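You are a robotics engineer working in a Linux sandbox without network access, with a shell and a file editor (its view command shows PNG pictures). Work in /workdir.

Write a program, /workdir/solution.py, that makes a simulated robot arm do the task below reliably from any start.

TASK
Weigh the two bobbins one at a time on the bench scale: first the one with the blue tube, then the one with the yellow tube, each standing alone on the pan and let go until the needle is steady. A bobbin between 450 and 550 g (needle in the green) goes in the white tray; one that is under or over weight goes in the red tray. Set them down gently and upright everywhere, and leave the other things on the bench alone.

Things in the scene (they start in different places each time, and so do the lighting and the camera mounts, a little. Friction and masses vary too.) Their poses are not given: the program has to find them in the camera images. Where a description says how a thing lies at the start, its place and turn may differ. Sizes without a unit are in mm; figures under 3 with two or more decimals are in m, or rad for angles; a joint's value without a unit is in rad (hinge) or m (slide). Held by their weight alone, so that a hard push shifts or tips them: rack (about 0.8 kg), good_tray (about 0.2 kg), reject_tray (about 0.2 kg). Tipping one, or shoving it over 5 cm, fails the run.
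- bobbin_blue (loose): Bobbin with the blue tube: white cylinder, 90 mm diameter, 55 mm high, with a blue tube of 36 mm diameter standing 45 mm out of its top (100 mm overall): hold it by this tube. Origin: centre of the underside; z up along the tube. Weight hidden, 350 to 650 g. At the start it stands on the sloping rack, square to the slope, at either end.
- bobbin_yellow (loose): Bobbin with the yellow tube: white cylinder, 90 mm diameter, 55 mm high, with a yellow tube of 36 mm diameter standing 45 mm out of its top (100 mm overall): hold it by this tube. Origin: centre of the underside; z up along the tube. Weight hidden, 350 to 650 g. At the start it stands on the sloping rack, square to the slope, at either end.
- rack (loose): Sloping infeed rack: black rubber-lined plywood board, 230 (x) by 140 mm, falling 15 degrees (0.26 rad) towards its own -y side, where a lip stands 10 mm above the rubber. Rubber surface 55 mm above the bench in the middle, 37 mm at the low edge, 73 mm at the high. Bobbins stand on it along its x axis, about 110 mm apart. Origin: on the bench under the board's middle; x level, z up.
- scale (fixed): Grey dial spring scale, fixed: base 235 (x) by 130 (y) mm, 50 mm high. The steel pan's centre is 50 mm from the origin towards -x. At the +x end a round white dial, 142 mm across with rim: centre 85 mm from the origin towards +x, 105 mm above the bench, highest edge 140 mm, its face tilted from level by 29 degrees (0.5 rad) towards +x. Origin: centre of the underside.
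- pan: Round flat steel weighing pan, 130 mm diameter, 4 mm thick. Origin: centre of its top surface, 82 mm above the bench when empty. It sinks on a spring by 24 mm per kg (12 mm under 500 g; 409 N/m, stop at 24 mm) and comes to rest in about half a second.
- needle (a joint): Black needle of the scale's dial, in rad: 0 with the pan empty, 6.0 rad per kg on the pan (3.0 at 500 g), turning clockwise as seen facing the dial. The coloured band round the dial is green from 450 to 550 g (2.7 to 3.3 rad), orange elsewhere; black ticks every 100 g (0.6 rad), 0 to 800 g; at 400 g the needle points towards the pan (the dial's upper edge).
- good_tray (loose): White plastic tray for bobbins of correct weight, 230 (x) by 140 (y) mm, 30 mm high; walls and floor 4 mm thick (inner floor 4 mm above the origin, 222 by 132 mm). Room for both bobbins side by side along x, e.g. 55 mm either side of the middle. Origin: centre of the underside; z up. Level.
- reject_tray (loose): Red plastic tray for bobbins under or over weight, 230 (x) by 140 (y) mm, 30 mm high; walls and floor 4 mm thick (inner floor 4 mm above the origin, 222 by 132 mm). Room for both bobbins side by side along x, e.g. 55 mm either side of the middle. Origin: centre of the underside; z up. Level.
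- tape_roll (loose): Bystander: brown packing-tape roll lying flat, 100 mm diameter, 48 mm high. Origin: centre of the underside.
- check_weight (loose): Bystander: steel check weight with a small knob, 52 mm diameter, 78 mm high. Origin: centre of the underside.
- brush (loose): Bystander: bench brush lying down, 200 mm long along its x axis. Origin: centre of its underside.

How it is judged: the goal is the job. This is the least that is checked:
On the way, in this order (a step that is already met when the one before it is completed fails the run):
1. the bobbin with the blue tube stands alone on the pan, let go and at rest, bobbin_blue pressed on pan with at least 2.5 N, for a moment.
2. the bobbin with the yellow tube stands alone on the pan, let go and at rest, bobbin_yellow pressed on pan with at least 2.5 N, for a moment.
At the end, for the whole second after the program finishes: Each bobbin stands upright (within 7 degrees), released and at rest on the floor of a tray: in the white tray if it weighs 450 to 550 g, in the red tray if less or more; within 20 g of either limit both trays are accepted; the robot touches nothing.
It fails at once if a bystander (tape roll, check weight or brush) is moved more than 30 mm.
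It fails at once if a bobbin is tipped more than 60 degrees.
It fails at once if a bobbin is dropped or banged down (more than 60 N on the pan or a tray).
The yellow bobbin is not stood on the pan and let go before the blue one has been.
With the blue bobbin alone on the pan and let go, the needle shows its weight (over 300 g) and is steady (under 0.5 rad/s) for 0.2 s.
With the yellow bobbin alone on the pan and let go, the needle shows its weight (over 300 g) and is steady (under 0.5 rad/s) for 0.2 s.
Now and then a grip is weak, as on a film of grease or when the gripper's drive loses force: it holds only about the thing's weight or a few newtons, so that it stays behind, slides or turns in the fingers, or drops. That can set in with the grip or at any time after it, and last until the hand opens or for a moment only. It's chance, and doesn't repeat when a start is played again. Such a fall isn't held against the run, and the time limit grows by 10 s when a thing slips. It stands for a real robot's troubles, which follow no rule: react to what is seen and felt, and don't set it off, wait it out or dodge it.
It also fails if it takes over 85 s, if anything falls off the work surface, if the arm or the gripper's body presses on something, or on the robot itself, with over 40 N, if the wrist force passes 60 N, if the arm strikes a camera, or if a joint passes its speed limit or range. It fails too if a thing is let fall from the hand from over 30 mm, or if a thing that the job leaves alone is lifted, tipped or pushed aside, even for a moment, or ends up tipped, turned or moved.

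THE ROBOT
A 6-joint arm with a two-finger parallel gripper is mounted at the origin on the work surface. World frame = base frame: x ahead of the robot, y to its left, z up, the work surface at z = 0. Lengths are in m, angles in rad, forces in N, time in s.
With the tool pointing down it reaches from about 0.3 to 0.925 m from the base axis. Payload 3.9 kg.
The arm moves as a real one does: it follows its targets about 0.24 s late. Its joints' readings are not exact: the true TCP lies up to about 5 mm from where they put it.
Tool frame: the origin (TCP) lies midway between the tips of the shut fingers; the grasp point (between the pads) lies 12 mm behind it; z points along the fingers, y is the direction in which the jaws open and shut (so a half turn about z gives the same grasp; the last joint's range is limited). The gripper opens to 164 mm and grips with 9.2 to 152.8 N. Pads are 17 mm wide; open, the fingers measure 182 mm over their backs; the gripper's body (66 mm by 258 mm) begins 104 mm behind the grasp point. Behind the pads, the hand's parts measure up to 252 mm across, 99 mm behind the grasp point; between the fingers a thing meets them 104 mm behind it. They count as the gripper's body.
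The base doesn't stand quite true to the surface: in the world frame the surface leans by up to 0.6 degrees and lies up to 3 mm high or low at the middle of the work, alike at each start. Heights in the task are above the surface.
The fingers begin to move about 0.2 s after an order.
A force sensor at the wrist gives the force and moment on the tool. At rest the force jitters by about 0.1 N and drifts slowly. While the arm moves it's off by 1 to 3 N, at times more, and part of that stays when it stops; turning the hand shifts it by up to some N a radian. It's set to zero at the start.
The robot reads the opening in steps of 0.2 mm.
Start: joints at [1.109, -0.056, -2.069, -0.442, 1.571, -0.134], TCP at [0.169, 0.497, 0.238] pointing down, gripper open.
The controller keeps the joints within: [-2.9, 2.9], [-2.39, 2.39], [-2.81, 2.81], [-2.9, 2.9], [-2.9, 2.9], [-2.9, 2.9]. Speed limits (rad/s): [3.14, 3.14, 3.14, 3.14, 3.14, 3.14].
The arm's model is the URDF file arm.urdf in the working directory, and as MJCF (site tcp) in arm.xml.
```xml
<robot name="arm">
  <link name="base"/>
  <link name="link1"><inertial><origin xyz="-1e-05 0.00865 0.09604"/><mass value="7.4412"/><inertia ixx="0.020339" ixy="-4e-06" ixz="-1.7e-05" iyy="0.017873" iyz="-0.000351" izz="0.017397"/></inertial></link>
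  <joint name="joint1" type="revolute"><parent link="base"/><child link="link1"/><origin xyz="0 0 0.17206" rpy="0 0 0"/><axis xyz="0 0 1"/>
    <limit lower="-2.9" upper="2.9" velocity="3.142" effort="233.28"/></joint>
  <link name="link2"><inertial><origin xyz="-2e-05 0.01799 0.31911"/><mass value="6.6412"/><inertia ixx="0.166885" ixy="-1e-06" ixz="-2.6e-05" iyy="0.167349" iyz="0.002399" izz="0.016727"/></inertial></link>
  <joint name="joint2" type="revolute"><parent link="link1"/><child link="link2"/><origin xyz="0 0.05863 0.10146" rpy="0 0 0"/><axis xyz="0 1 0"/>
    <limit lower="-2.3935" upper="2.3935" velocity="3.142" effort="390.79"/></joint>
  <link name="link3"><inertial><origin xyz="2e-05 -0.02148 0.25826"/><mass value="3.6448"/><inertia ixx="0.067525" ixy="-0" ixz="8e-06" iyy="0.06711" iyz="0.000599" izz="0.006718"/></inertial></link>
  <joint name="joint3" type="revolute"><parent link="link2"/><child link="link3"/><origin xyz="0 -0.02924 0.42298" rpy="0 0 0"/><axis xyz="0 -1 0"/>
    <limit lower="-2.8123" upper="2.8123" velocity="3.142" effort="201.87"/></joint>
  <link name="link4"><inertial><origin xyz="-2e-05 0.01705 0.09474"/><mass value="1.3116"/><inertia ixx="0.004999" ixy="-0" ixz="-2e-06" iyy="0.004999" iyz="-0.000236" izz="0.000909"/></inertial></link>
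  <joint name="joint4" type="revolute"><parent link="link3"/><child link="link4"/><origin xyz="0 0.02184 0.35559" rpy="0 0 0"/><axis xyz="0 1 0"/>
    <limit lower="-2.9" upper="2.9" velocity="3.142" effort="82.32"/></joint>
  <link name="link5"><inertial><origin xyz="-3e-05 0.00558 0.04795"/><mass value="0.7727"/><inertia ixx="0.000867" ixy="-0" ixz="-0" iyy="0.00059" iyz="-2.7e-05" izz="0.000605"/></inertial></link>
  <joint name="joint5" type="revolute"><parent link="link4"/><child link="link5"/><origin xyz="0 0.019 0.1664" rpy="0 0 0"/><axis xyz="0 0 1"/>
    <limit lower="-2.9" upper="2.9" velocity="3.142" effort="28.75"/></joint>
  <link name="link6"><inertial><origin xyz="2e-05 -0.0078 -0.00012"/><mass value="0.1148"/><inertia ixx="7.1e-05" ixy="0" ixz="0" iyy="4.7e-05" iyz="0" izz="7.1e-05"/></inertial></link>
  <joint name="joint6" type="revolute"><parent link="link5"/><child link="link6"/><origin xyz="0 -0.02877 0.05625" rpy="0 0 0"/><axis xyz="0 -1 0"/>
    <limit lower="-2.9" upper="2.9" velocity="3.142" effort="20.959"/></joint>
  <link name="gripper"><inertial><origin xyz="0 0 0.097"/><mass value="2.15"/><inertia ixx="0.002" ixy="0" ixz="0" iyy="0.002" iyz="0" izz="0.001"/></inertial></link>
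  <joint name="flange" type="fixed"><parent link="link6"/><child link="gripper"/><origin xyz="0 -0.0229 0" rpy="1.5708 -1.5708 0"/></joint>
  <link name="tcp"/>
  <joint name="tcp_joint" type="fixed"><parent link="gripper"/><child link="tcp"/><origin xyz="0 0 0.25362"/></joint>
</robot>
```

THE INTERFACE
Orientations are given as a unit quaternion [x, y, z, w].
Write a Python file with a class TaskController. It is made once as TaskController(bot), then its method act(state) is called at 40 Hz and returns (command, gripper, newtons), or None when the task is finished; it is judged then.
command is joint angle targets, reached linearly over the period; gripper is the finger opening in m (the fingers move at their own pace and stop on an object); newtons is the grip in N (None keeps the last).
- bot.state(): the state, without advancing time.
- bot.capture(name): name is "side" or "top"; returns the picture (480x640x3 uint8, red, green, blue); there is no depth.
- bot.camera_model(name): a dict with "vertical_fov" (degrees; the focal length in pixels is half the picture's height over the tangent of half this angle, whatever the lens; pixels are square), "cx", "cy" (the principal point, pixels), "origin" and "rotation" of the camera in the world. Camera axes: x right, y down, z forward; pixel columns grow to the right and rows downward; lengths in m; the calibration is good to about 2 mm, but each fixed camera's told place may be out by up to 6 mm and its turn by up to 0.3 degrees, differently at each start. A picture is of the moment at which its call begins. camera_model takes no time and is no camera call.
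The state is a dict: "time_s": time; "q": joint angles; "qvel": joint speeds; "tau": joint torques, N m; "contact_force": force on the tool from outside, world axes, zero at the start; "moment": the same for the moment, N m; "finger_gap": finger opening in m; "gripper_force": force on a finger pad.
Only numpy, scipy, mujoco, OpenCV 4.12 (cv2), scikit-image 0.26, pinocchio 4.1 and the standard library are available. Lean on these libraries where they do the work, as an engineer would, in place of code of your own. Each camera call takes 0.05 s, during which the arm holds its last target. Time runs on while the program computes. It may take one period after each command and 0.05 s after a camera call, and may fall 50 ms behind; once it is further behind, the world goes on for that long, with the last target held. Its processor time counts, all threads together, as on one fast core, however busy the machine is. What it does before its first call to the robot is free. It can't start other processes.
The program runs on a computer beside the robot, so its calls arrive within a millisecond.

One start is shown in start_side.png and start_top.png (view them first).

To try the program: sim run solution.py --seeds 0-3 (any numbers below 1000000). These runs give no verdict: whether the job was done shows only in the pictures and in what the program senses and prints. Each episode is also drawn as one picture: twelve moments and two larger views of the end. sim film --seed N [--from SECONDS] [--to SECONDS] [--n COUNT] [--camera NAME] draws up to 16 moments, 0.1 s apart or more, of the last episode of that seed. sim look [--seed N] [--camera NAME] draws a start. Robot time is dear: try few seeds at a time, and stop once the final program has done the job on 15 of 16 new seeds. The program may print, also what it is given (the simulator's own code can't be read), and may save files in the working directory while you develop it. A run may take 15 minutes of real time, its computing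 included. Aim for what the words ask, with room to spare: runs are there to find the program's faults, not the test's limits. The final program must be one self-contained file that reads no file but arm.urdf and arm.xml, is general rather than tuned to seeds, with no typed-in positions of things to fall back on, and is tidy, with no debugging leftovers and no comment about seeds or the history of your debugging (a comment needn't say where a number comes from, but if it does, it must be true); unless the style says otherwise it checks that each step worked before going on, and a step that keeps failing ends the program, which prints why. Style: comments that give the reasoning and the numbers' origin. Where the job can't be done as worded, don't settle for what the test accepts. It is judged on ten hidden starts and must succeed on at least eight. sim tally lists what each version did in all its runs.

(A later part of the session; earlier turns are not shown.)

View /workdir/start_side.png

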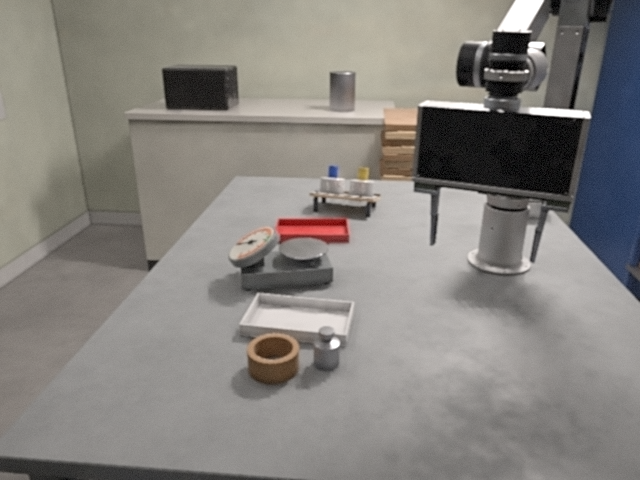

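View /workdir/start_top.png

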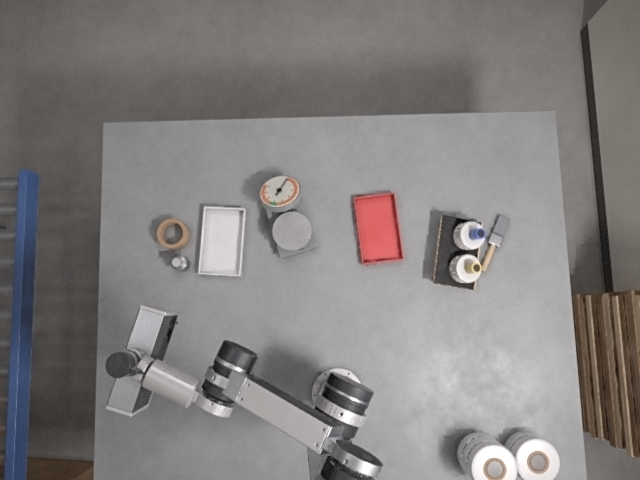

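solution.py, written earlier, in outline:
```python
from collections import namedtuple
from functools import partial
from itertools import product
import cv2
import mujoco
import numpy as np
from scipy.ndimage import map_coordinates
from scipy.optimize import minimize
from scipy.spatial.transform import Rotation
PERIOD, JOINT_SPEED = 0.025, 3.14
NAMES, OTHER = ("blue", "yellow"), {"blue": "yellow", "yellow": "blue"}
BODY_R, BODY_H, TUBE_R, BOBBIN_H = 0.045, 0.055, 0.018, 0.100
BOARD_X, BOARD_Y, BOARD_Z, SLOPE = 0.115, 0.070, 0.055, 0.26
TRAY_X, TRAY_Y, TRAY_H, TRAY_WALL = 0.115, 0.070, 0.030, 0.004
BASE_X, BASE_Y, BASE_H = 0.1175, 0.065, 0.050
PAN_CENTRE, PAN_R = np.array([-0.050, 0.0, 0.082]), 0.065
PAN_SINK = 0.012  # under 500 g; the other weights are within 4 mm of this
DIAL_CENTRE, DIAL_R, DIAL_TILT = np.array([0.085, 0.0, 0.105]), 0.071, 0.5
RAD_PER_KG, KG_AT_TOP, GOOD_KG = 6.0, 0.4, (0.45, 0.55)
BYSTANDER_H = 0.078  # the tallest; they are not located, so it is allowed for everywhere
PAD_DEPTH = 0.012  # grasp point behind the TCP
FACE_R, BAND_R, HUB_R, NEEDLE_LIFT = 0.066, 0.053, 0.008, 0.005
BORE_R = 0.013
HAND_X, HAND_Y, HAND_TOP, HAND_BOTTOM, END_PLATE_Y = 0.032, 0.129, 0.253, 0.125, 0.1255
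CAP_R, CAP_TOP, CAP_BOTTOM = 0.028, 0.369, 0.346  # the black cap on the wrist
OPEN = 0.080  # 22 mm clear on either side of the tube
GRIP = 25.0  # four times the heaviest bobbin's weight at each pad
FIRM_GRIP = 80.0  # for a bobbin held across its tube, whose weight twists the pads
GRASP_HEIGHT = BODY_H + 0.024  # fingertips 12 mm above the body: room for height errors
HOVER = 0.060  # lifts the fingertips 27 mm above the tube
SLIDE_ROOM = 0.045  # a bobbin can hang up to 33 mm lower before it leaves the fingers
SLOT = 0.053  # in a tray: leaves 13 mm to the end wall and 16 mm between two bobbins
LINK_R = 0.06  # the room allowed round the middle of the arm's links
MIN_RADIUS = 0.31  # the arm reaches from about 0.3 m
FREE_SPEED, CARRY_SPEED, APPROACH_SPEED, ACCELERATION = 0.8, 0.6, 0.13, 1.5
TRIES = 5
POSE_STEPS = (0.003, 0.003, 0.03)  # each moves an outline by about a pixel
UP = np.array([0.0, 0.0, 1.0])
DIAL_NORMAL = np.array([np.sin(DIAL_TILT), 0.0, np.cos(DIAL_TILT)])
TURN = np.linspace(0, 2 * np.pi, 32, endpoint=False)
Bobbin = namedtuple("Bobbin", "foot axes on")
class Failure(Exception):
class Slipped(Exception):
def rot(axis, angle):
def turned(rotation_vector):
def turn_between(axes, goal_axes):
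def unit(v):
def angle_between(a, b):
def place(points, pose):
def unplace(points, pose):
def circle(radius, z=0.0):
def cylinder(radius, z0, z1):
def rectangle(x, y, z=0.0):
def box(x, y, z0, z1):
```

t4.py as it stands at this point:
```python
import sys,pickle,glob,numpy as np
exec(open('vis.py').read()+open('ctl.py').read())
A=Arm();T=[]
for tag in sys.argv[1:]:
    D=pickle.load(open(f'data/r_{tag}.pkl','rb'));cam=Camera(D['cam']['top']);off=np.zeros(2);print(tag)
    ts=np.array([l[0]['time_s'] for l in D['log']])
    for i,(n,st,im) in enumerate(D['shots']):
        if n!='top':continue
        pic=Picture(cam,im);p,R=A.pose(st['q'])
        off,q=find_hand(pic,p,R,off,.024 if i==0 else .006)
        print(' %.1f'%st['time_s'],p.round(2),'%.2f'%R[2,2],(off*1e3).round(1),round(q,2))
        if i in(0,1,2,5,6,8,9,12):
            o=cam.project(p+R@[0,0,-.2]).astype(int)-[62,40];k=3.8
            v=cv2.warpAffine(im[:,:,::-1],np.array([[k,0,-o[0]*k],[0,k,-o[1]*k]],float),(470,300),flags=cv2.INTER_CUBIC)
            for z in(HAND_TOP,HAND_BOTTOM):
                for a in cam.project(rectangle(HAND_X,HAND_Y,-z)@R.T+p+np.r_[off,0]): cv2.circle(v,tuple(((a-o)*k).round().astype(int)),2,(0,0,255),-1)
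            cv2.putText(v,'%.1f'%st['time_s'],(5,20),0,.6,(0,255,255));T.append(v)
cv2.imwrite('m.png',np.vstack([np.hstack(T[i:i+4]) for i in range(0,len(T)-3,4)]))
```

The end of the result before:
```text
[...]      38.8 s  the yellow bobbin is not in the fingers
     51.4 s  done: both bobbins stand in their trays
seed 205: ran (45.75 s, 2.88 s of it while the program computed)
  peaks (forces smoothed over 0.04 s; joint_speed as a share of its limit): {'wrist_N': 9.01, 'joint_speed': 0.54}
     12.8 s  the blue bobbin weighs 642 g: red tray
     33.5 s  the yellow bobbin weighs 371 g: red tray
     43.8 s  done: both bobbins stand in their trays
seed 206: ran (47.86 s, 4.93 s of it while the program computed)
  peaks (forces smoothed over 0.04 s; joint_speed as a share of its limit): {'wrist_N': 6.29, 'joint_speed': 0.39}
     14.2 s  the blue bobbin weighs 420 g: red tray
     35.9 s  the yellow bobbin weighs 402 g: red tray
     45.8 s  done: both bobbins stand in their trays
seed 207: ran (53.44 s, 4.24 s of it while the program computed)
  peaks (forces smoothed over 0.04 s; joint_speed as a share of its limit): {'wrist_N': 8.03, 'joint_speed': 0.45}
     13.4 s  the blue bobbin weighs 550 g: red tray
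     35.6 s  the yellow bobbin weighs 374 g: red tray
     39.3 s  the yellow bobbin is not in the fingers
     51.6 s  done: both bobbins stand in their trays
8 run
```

```bash
cd /workdir; sim run solution.py --seeds 208-215 | grep -v "printed\|drawn"; python - <<'E'
import cv2,glob,numpy as np
for k,r in enumerate((range(200,208),range(208,216))):
    T=[]
    for s in r:
        im=cv2.imread(sorted(glob.glob(f'pics/film_*_{s}.png'))[-1])
        t=np.hstack([cv2.resize(im[800:1010,90:520],None,fx=1.3,fy=1.3),cv2.resize(im[830:1040,780:1030],None,fx=1.3,fy=1.3)]);cv2.putText(t,str(s),(5,22),0,.8,(0,255,255),2);T.append(t)
    cv2.imwrite(f'e{k}.png',np.vstack([np.hstack(T[i:i+2]) for i in range(0,8,2)]))
E
```

View /workdir/e0.png

View /workdir/e1.png

```text
seed 208: ran (51.73 s, 3.51 s of it while the program computed)
  peaks (forces smoothed over 0.04 s; joint_speed as a share of its limit): {'wrist_N': 7.72, 'joint_speed': 0.55}
     13.6 s  the blue bobbin weighs 413 g: red tray
     38.1 s  the yellow bobbin weighs 570 g: red tray
     49.8 s  done: both bobbins stand in their trays
seed 209: ran (48.73 s, 4.66 s of it while the program computed)
  peaks (forces smoothed over 0.04 s; joint_speed as a share of its limit): {'wrist_N': 8.21, 'joint_speed': 0.45}
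     13.6 s  the blue bobbin weighs 354 g: red tray
     36.5 s  the yellow bobbin weighs 568 g: red tray
     46.4 s  done: both bobbins stand in their trays
seed 210: ran (50.75 s, 4.2 s of it while the program computed)
  peaks (forces smoothed over 0.04 s; joint_speed as a share of its limit): {'wrist_N': 9.09, 'joint_speed': 0.56}
     14.2 s  the blue bobbin weighs 645 g: red tray
     36.9 s  the yellow bobbin weighs 357 g: red tray
     48.6 s  done: both bobbins stand in their trays
seed 211: ran (47.12 s, 4.02 s of it while the program computed)
  peaks (forces smoothed over 0.04 s; joint_speed as a share of its limit): {'wrist_N': 6.06, 'joint_speed': 0.45}
     13.0 s  the blue bobbin weighs 417 g: red tray
     35.3 s  the yellow bobbin weighs 420 g: red tray
     45.0 s  done: both bobbins stand in their trays
seed 212: ran (49.78 s, 3.2 s of it while the program computed)
  peaks (forces smoothed over 0.04 s; joint_speed as a share of its limit): {'wrist_N': 6.98, 'joint_speed': 0.56}
     14.8 s  the blue bobbin weighs 375 g: red tray
     37.9 s  the yellow bobbin weighs 452 g: white tray
     48.2 s  done: both bobbins stand in their trays
seed 213: ran (55.79 s, 3.54 s of it while the program computed)
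  peaks (forces smoothed over 0.04 s; joint_speed as a share of its limit): {'wrist_N': 6.45, 'joint_speed': 0.36}
     13.7 s  the blue bobbin weighs 402 g: red tray
     17.3 s  the blue bobbin is not in the fingers
     42.7 s  the yellow bobbin weighs 370 g: red tray
     53.8 s  done: both bobbins stand in their trays
seed 214: ran (50.3 s, 4.1 s of it while the program computed)
  peaks (forces smoothed over 0.04 s; joint_speed as a share of its limit): {'wrist_N': 7.24, 'joint_speed': 0.55}
     15.3 s  the blue bobbin weighs 378 g: red tray
     37.5 s  the yellow bobbin weighs 476 g: white tray
     48.6 s  done: both bobbins stand in their trays
seed 215: ran (49.24 s, 4.59 s of it while the program computed)
  peaks (forces smoothed over 0.04 s; joint_speed as a share of its limit): {'wrist_N': 7.62, 'joint_speed': 0.56}
     15.5 s  the blue bobbin weighs 512 g: white tray
     37.3 s  the yellow bobbin weighs 507 g: white tray
     47.3 s  done: both bobbins stand in their trays
8 run
```

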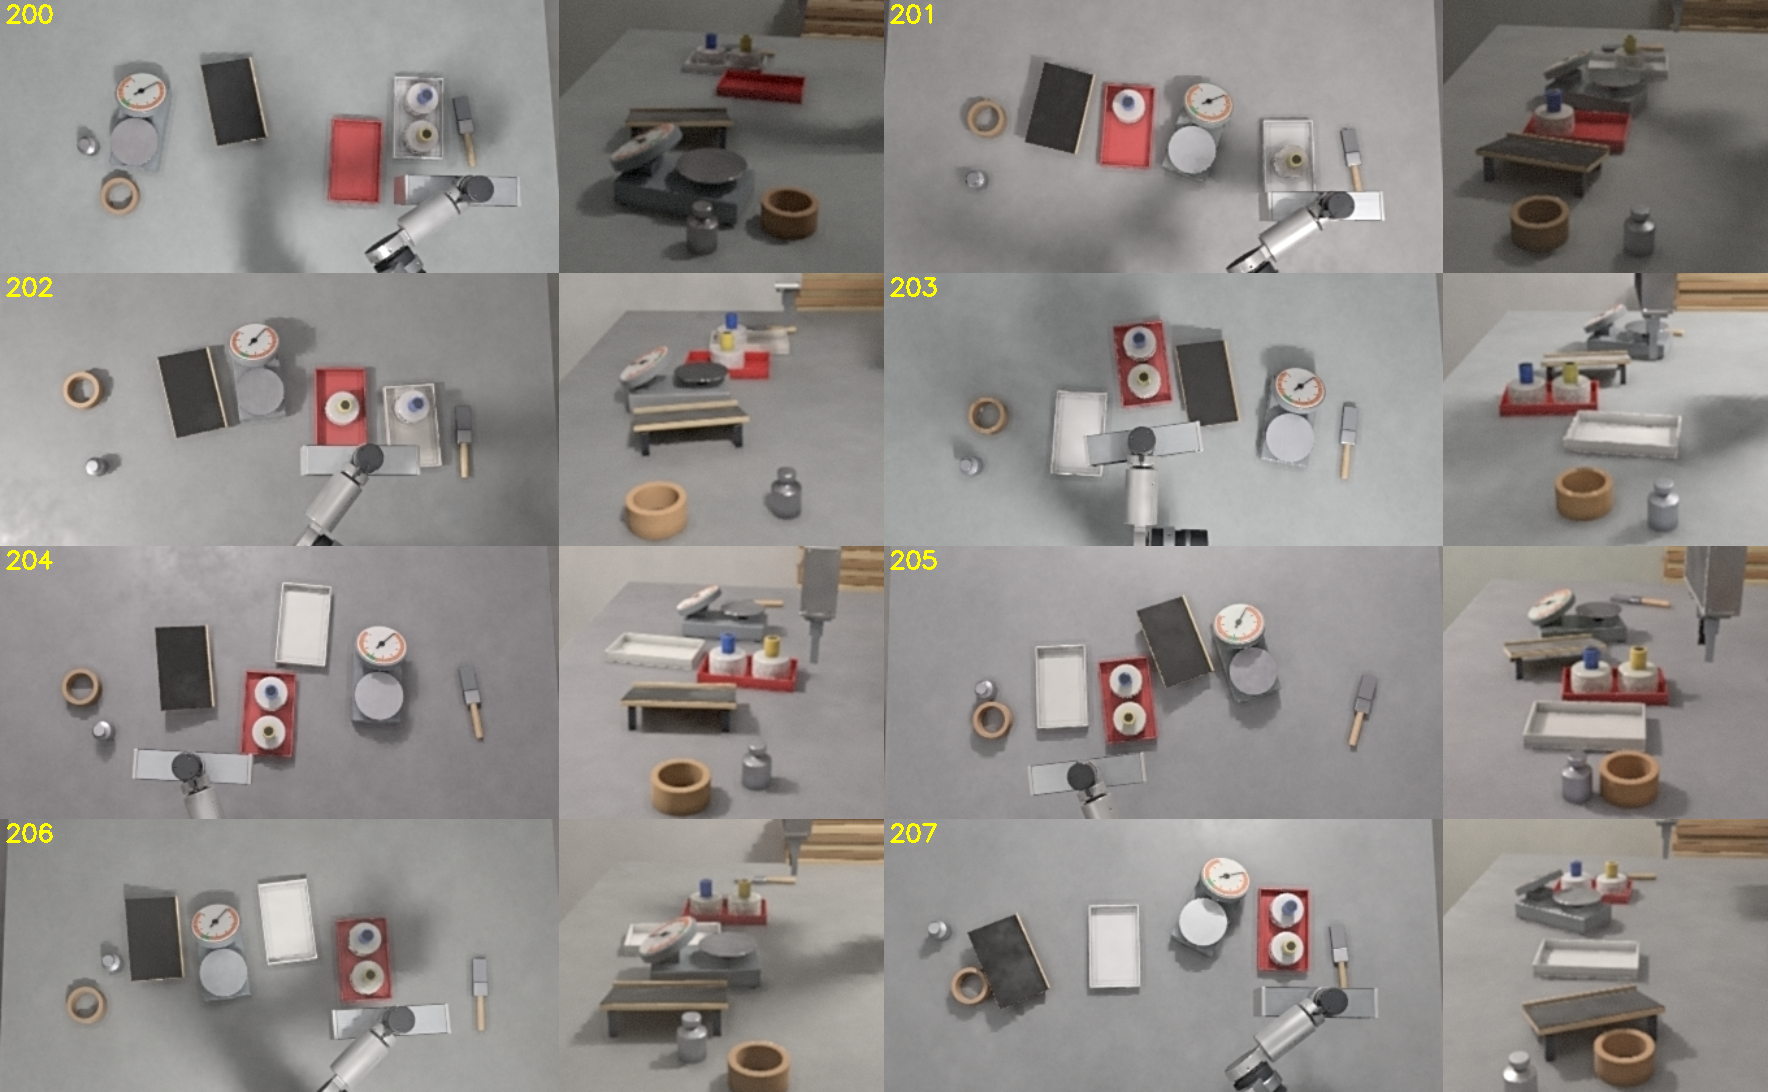

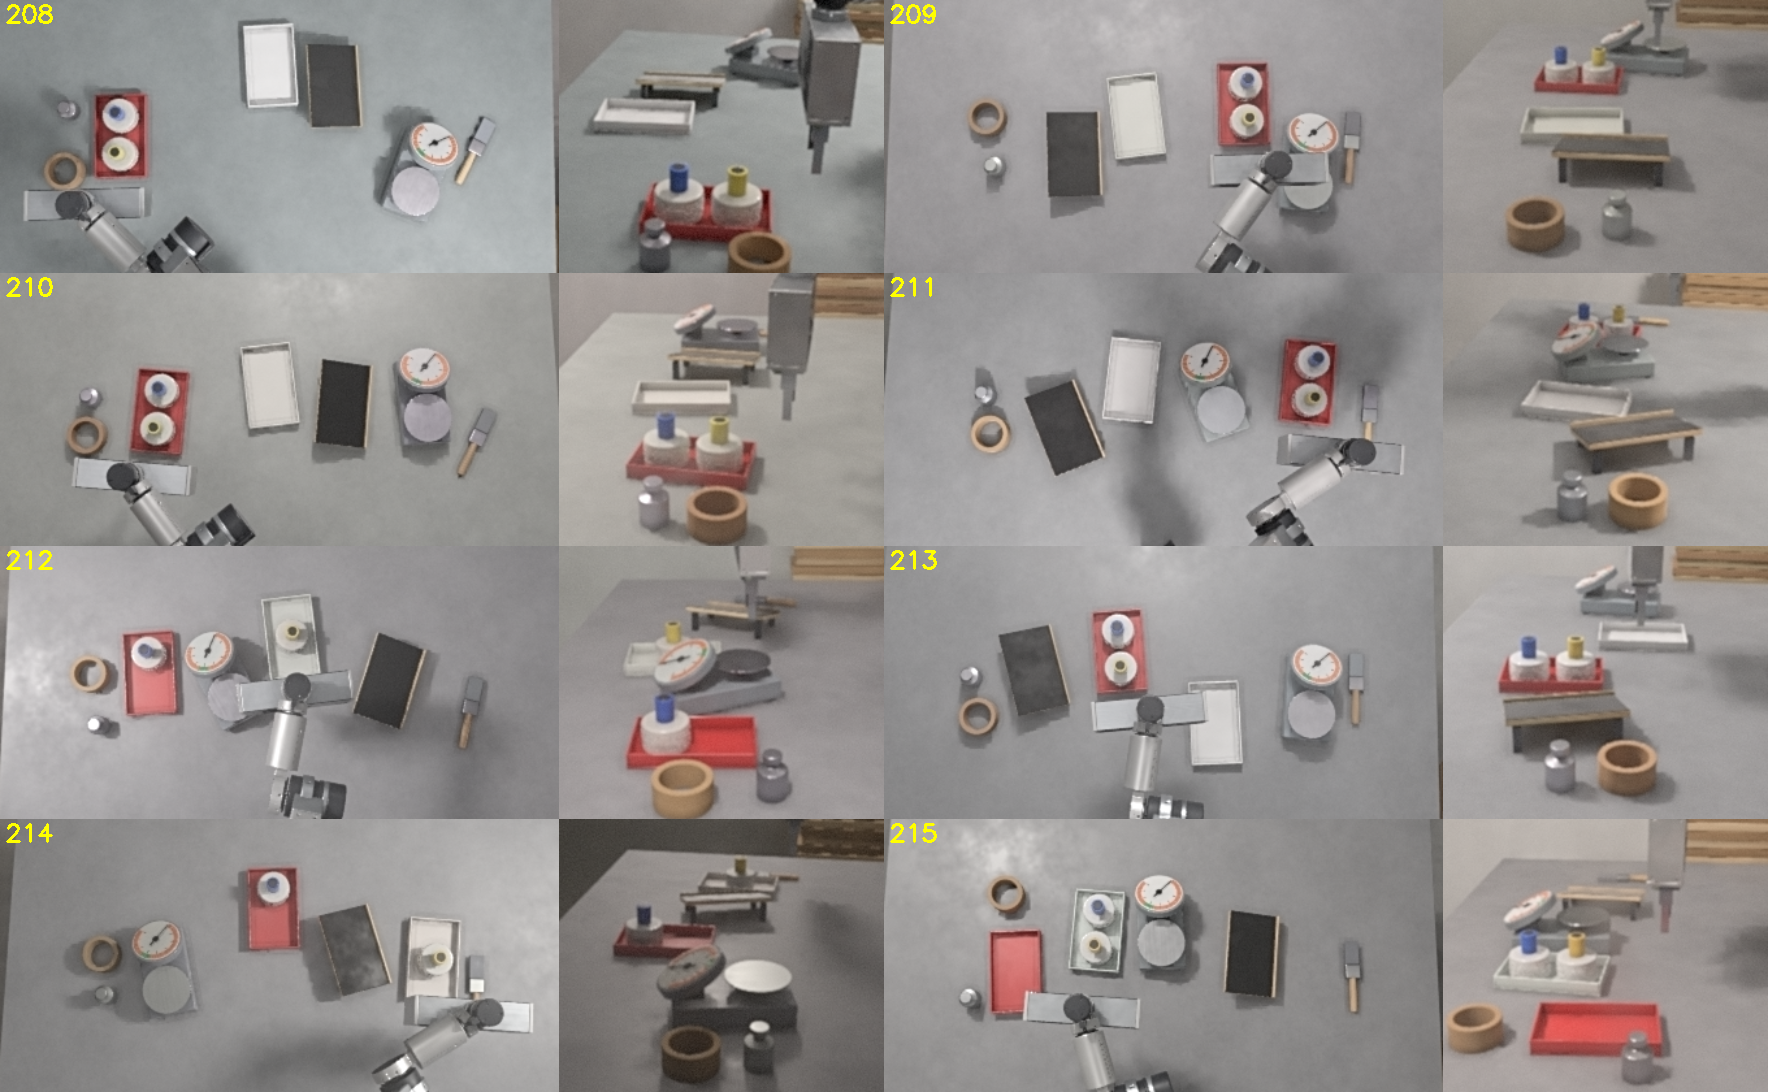

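```bash
cd /workdir; python - <<'E'
from solution import *
import pickle
for tag in('500a4','3bd3e','a7a86','f4323','b7ee2','47a65','4569c','ac4ae'):
    D=pickle.load(open(f'data/r_{tag}.pkl','rb'));L=D['log'];t=np.array([l[0]['time_s'] for l in L]);F=np.array([l[0]['contact_force'][2] for l in L]);h=np.array([l[4] for l in L])
    S=Scene(Picture(D['cam']['top'],D['shots'][0][2]));A=Arm();out=[]
    for i in np.nonzero(h[:-1]&~h[1:])[0]:
        p=A.pose(L[i][0]['q'])[0]
        if np.linalg.norm((p-S.pan)[:2])<.03 and h[i-80]:
            w=(np.median(F[i+12:i+18])-np.median(F[i-70:i-35]))/9.81
            im=[s for s in D['shots'] if s[1]['time_s']>t[i]][0][2];out.append('dial %.0f wrist %.0f'%(1e3*(read_dial(Picture(D['cam']['top'],im),S.scale)-S.zero),1e3*w))
    print(tag,out)
E
for s in $(seq 200 215); do sim look --seed $s --camera top >/dev/null; done; ls pics | grep look_2 | head -3
python - <<'E'
import cv2,glob,numpy as np
T=[]
for s in range(200,216):
    a=cv2.imread(sorted(glob.glob(f'pics/look_{s}*'))[-1]);e=cv2.imread(sorted(glob.glob(f'pics/film_*_{s}.png'))[-1])[675:1125,:600]
    a=cv2.resize(a,(600,450),interpolation=cv2.INTER_AREA);d=np.clip(128+1.5*(e.astype(float)-a),0,255).astype(np.uint8)[130:320,100:520].copy();cv2.putText(d,str(s),(2,14),0,.5,(0,255,255));T.append(d)
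cv2.imwrite('m.png',np.vstack([np.hstack(T[i:i+4]) for i in range(0,16,4)]))
E
md5sum solution.py; sim tally | tail -8
```

View /workdir/m.png

```text
500a4 ['dial 453 wrist 447', 'dial 517 wrist 506']
3bd3e ['dial 369 wrist 372', 'dial 543 wrist 532']
a7a86 ['dial 482 wrist 476', 'dial 612 wrist 611']
f4323 ['dial 413 wrist 407', 'dial 597 wrist 607']
b7ee2 ['dial 414 wrist 395', 'dial 557 wrist 565']
47a65 ['dial 557 wrist 553', 'dial 481 wrist 486']
4569c ['dial 457 wrist 444', 'dial 443 wrist 433']
ac4ae ['dial 398 wrist 401', 'dial 433 wrist 418']
look_2.png
look_20.png
look_21.png
fca594e8a2d2d2be1f585cdc3bd88961  solution.py
version 10, dev.py: 1 runs, on seeds 10; peak wrist force 10 N, highest fall 0 mm, largest shift of a thing to be left alone 0 mm
version 11, dev.py: 1 runs, on seeds 6; peak wrist force 2 N, highest fall 0 mm, largest shift of a thing to be left alone 0 mm
version 12, solution.py: 16 runs, on seeds 100-115; peak wrist force 9 N, highest fall 0 mm, largest shift of a thing to be left alone 1 mm
version 13, probe.py: 40 runs, on seeds 110-149; peak wrist force 0 N, highest fall 0 mm, largest shift of a thing to be left alone 0 mm
version 14, solution.py: 2 runs, on seeds 111,115; peak wrist force 8 N, highest fall 0 mm, largest shift of a thing to be left alone 0 mm
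version 15, dev.py: 1 runs, on seeds 10; peak wrist force 7 N, highest fall 0 mm, largest shift of a thing to be left alone 0 mm
version 16, dev.py: 1 runs, on seeds 10; peak wrist force 8 N, highest fall 0 mm, largest shift of a thing to be left alone 1 mm
version 17, solution.py as it stands: 16 runs, on seeds 200-215; peak wrist force 9 N, highest fall 0 mm, largest shift of a thing to be left alone 2 mm
Traceback (most recent call last):
  File "<stdin>", line 4, in <module>
IndexError: list index out of range
```

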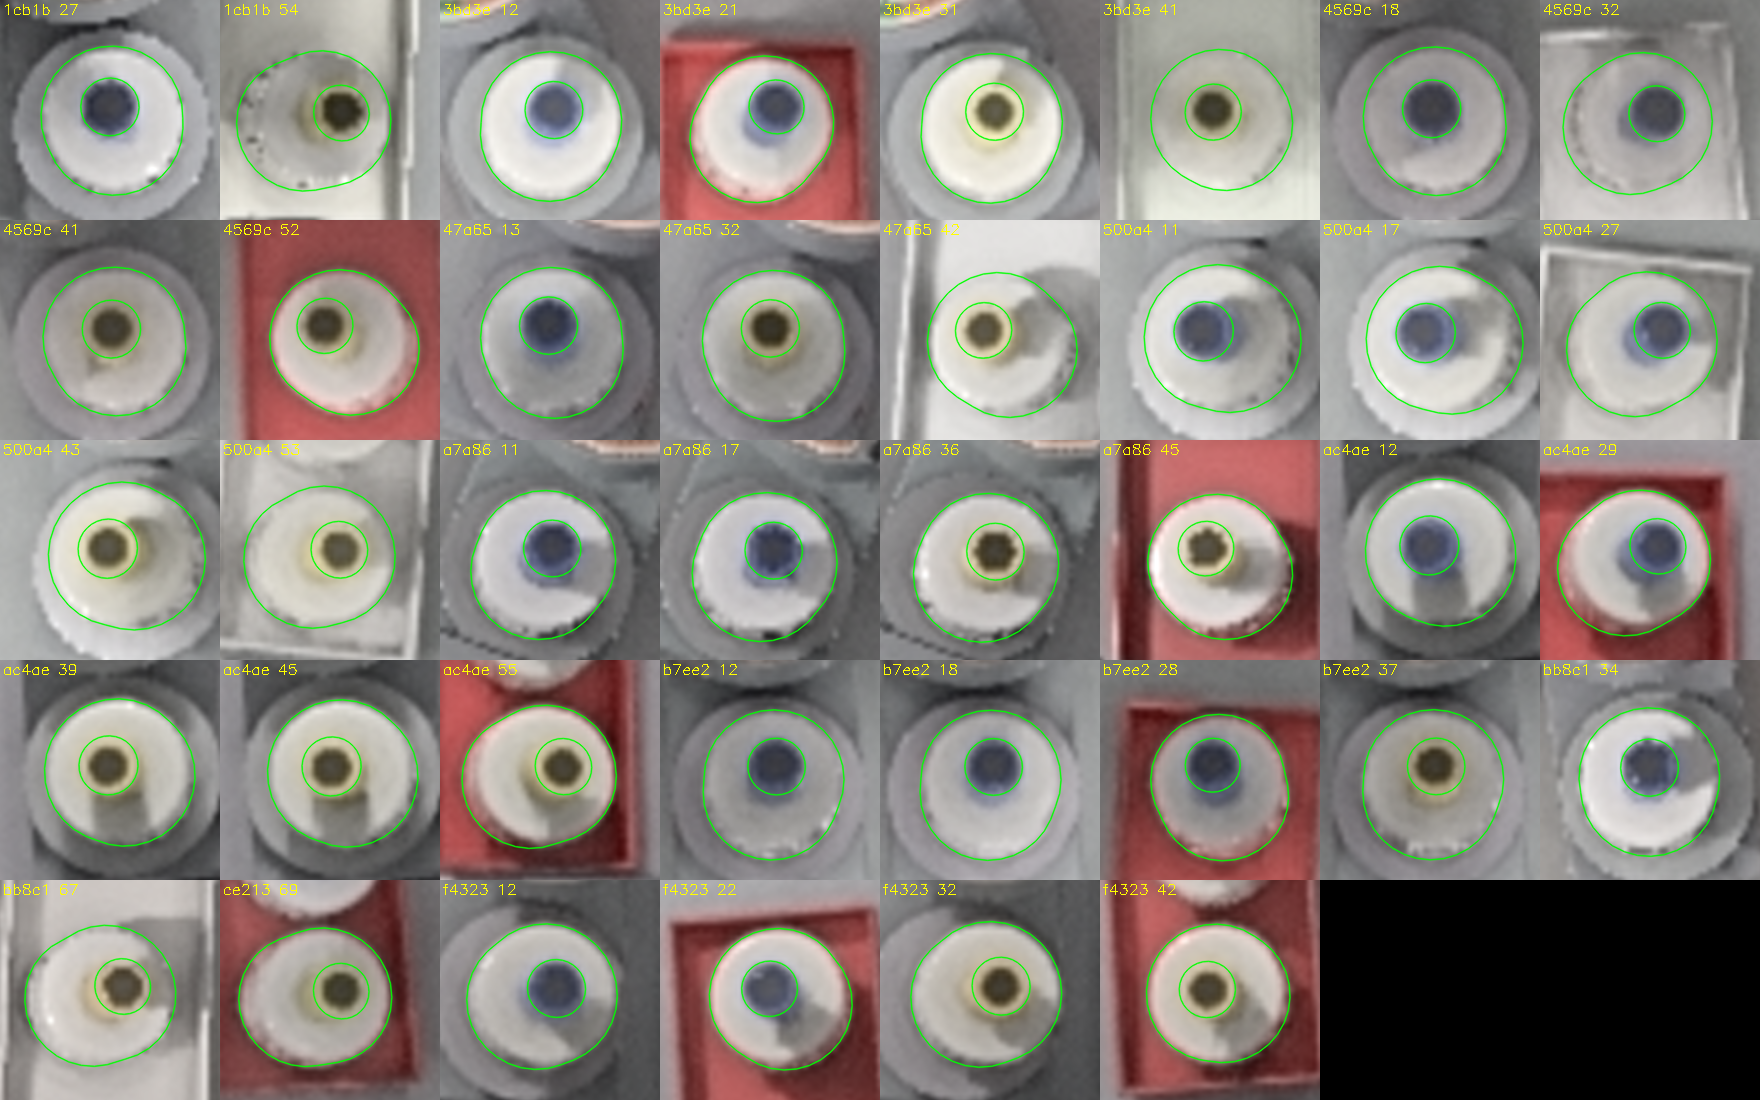

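```bash
cd /workdir; python - <<'E'
import cv2,glob,numpy as np,os
F=sorted(glob.glob('pics/look_*'),key=os.path.getmtime)[-16:];T=[]
for s,f in zip(range(200,216),F):
    a=cv2.imread(f);e=cv2.imread(sorted(glob.glob(f'pics/film_*_{s}.png'))[-1])[675:1125,:600]
    a=cv2.resize(a,(600,450),interpolation=cv2.INTER_AREA);d=np.clip(128+1.5*(e.astype(float)-a),0,255).astype(np.uint8)[130:320,100:520].copy();cv2.putText(d,str(s),(2,14),0,.5,(0,255,255));T.append(d)
cv2.imwrite('diff.png',np.vstack([np.hstack(T[i:i+4]) for i in range(0,16,4)]))
E
sim tally
```

View /workdir/diff.png

```text
versions 1-5: 25 runs
version 6, dev.py: 1 runs, on seeds 8; peak wrist force 8 N, highest fall 0 mm, largest shift of a thing to be left alone 0 mm
version 7, dev.py: 1 runs, on seeds 9; peak wrist force 6 N, highest fall 0 mm, largest shift of a thing to be left alone 0 mm
version 8, dev.py: 1 runs, on seeds 9; peak wrist force 18 N, highest fall 16 mm, largest shift of a thing to be left alone 0 mm
version 9, dev.py: 1 runs, on seeds 9; peak wrist force 7 N, highest fall 0 mm, largest shift of a thing to be left alone 0 mm
version 10, dev.py: 1 runs, on seeds 10; peak wrist force 10 N, highest fall 0 mm, largest shift of a thing to be left alone 0 mm
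version 11, dev.py: 1 runs, on seeds 6; peak wrist force 2 N, highest fall 0 mm, largest shift of a thing to be left alone 0 mm
version 12, solution.py: 16 runs, on seeds 100-115; peak wrist force 9 N, highest fall 0 mm, largest shift of a thing to be left alone 1 mm
version 13, probe.py: 40 runs, on seeds 110-149; peak wrist force 0 N, highest fall 0 mm, largest shift of a thing to be left alone 0 mm
version 14, solution.py: 2 runs, on seeds 111,115; peak wrist force 8 N, highest fall 0 mm, largest shift of a thing to be left alone 0 mm
version 15, dev.py: 1 runs, on seeds 10; peak wrist force 7 N, highest fall 0 mm, largest shift of a thing to be left alone 0 mm
version 16, dev.py: 1 runs, on seeds 10; peak wrist force 8 N, highest fall 0 mm, largest shift of a thing to be left alone 1 mm
version 17, solution.py as it stands: 16 runs, on seeds 200-215; peak wrist force 9 N, highest fall 0 mm, largest shift of a thing to be left alone 2 mm
```

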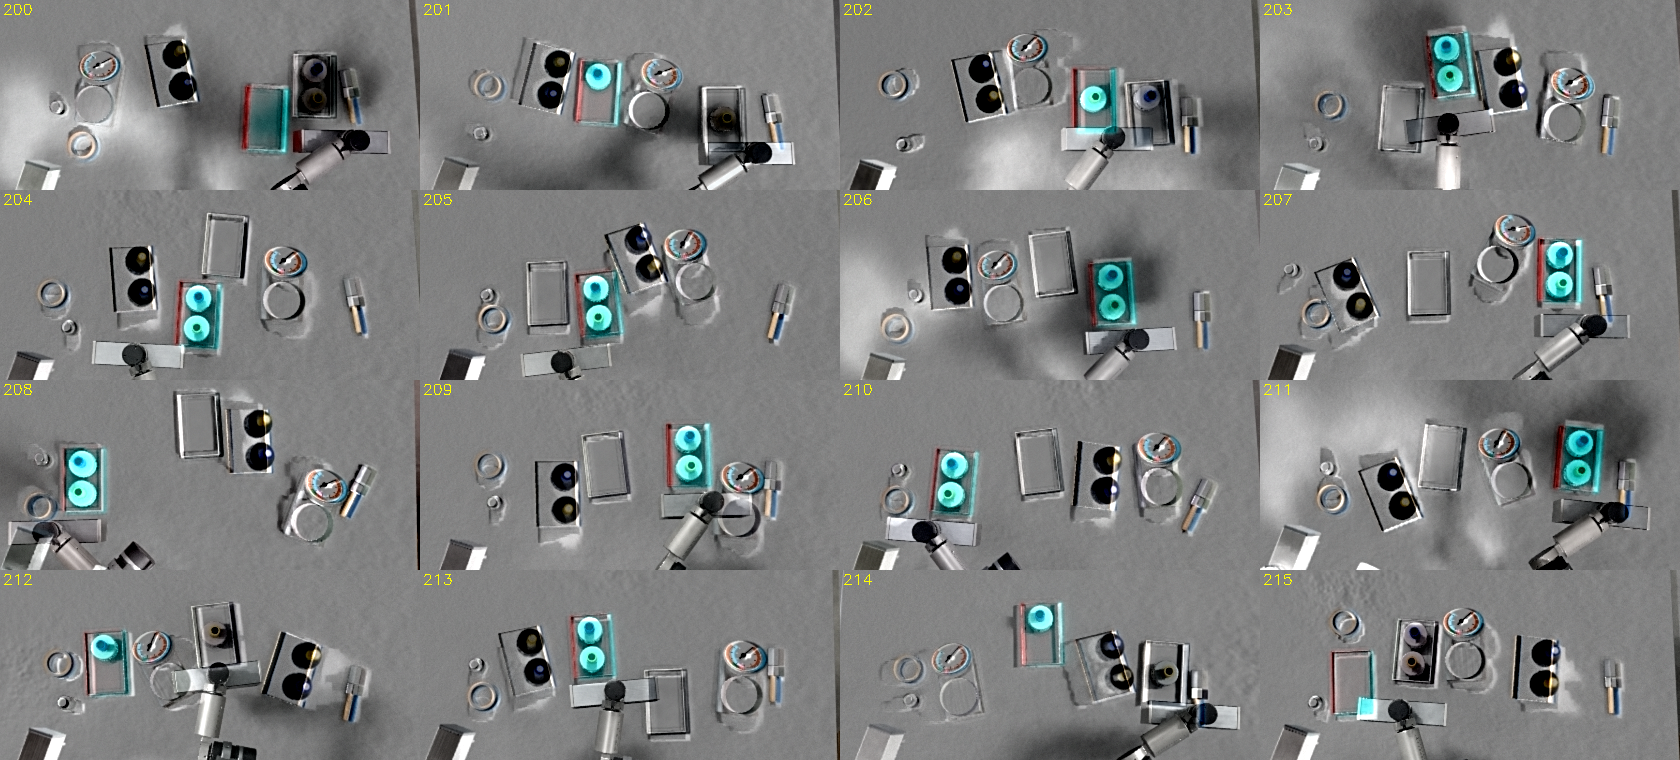

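```bash
cd /workdir; mkdir -p scratch; mv t[0-9]*.py probe*.py vis.py ctl.py dbg.py dev.py stage.py lg.py m.png m2.png e0.png e1.png diff.png o.txt run?.txt data scratch/; rm -rf __pycache__; ls; md5sum solution.py
```

```text
arm.urdf
arm.xml
pics
scratch
solution.py
start_side.png
start_top.png
fca594e8a2d2d2be1f585cdc3bd88961  solution.py
```

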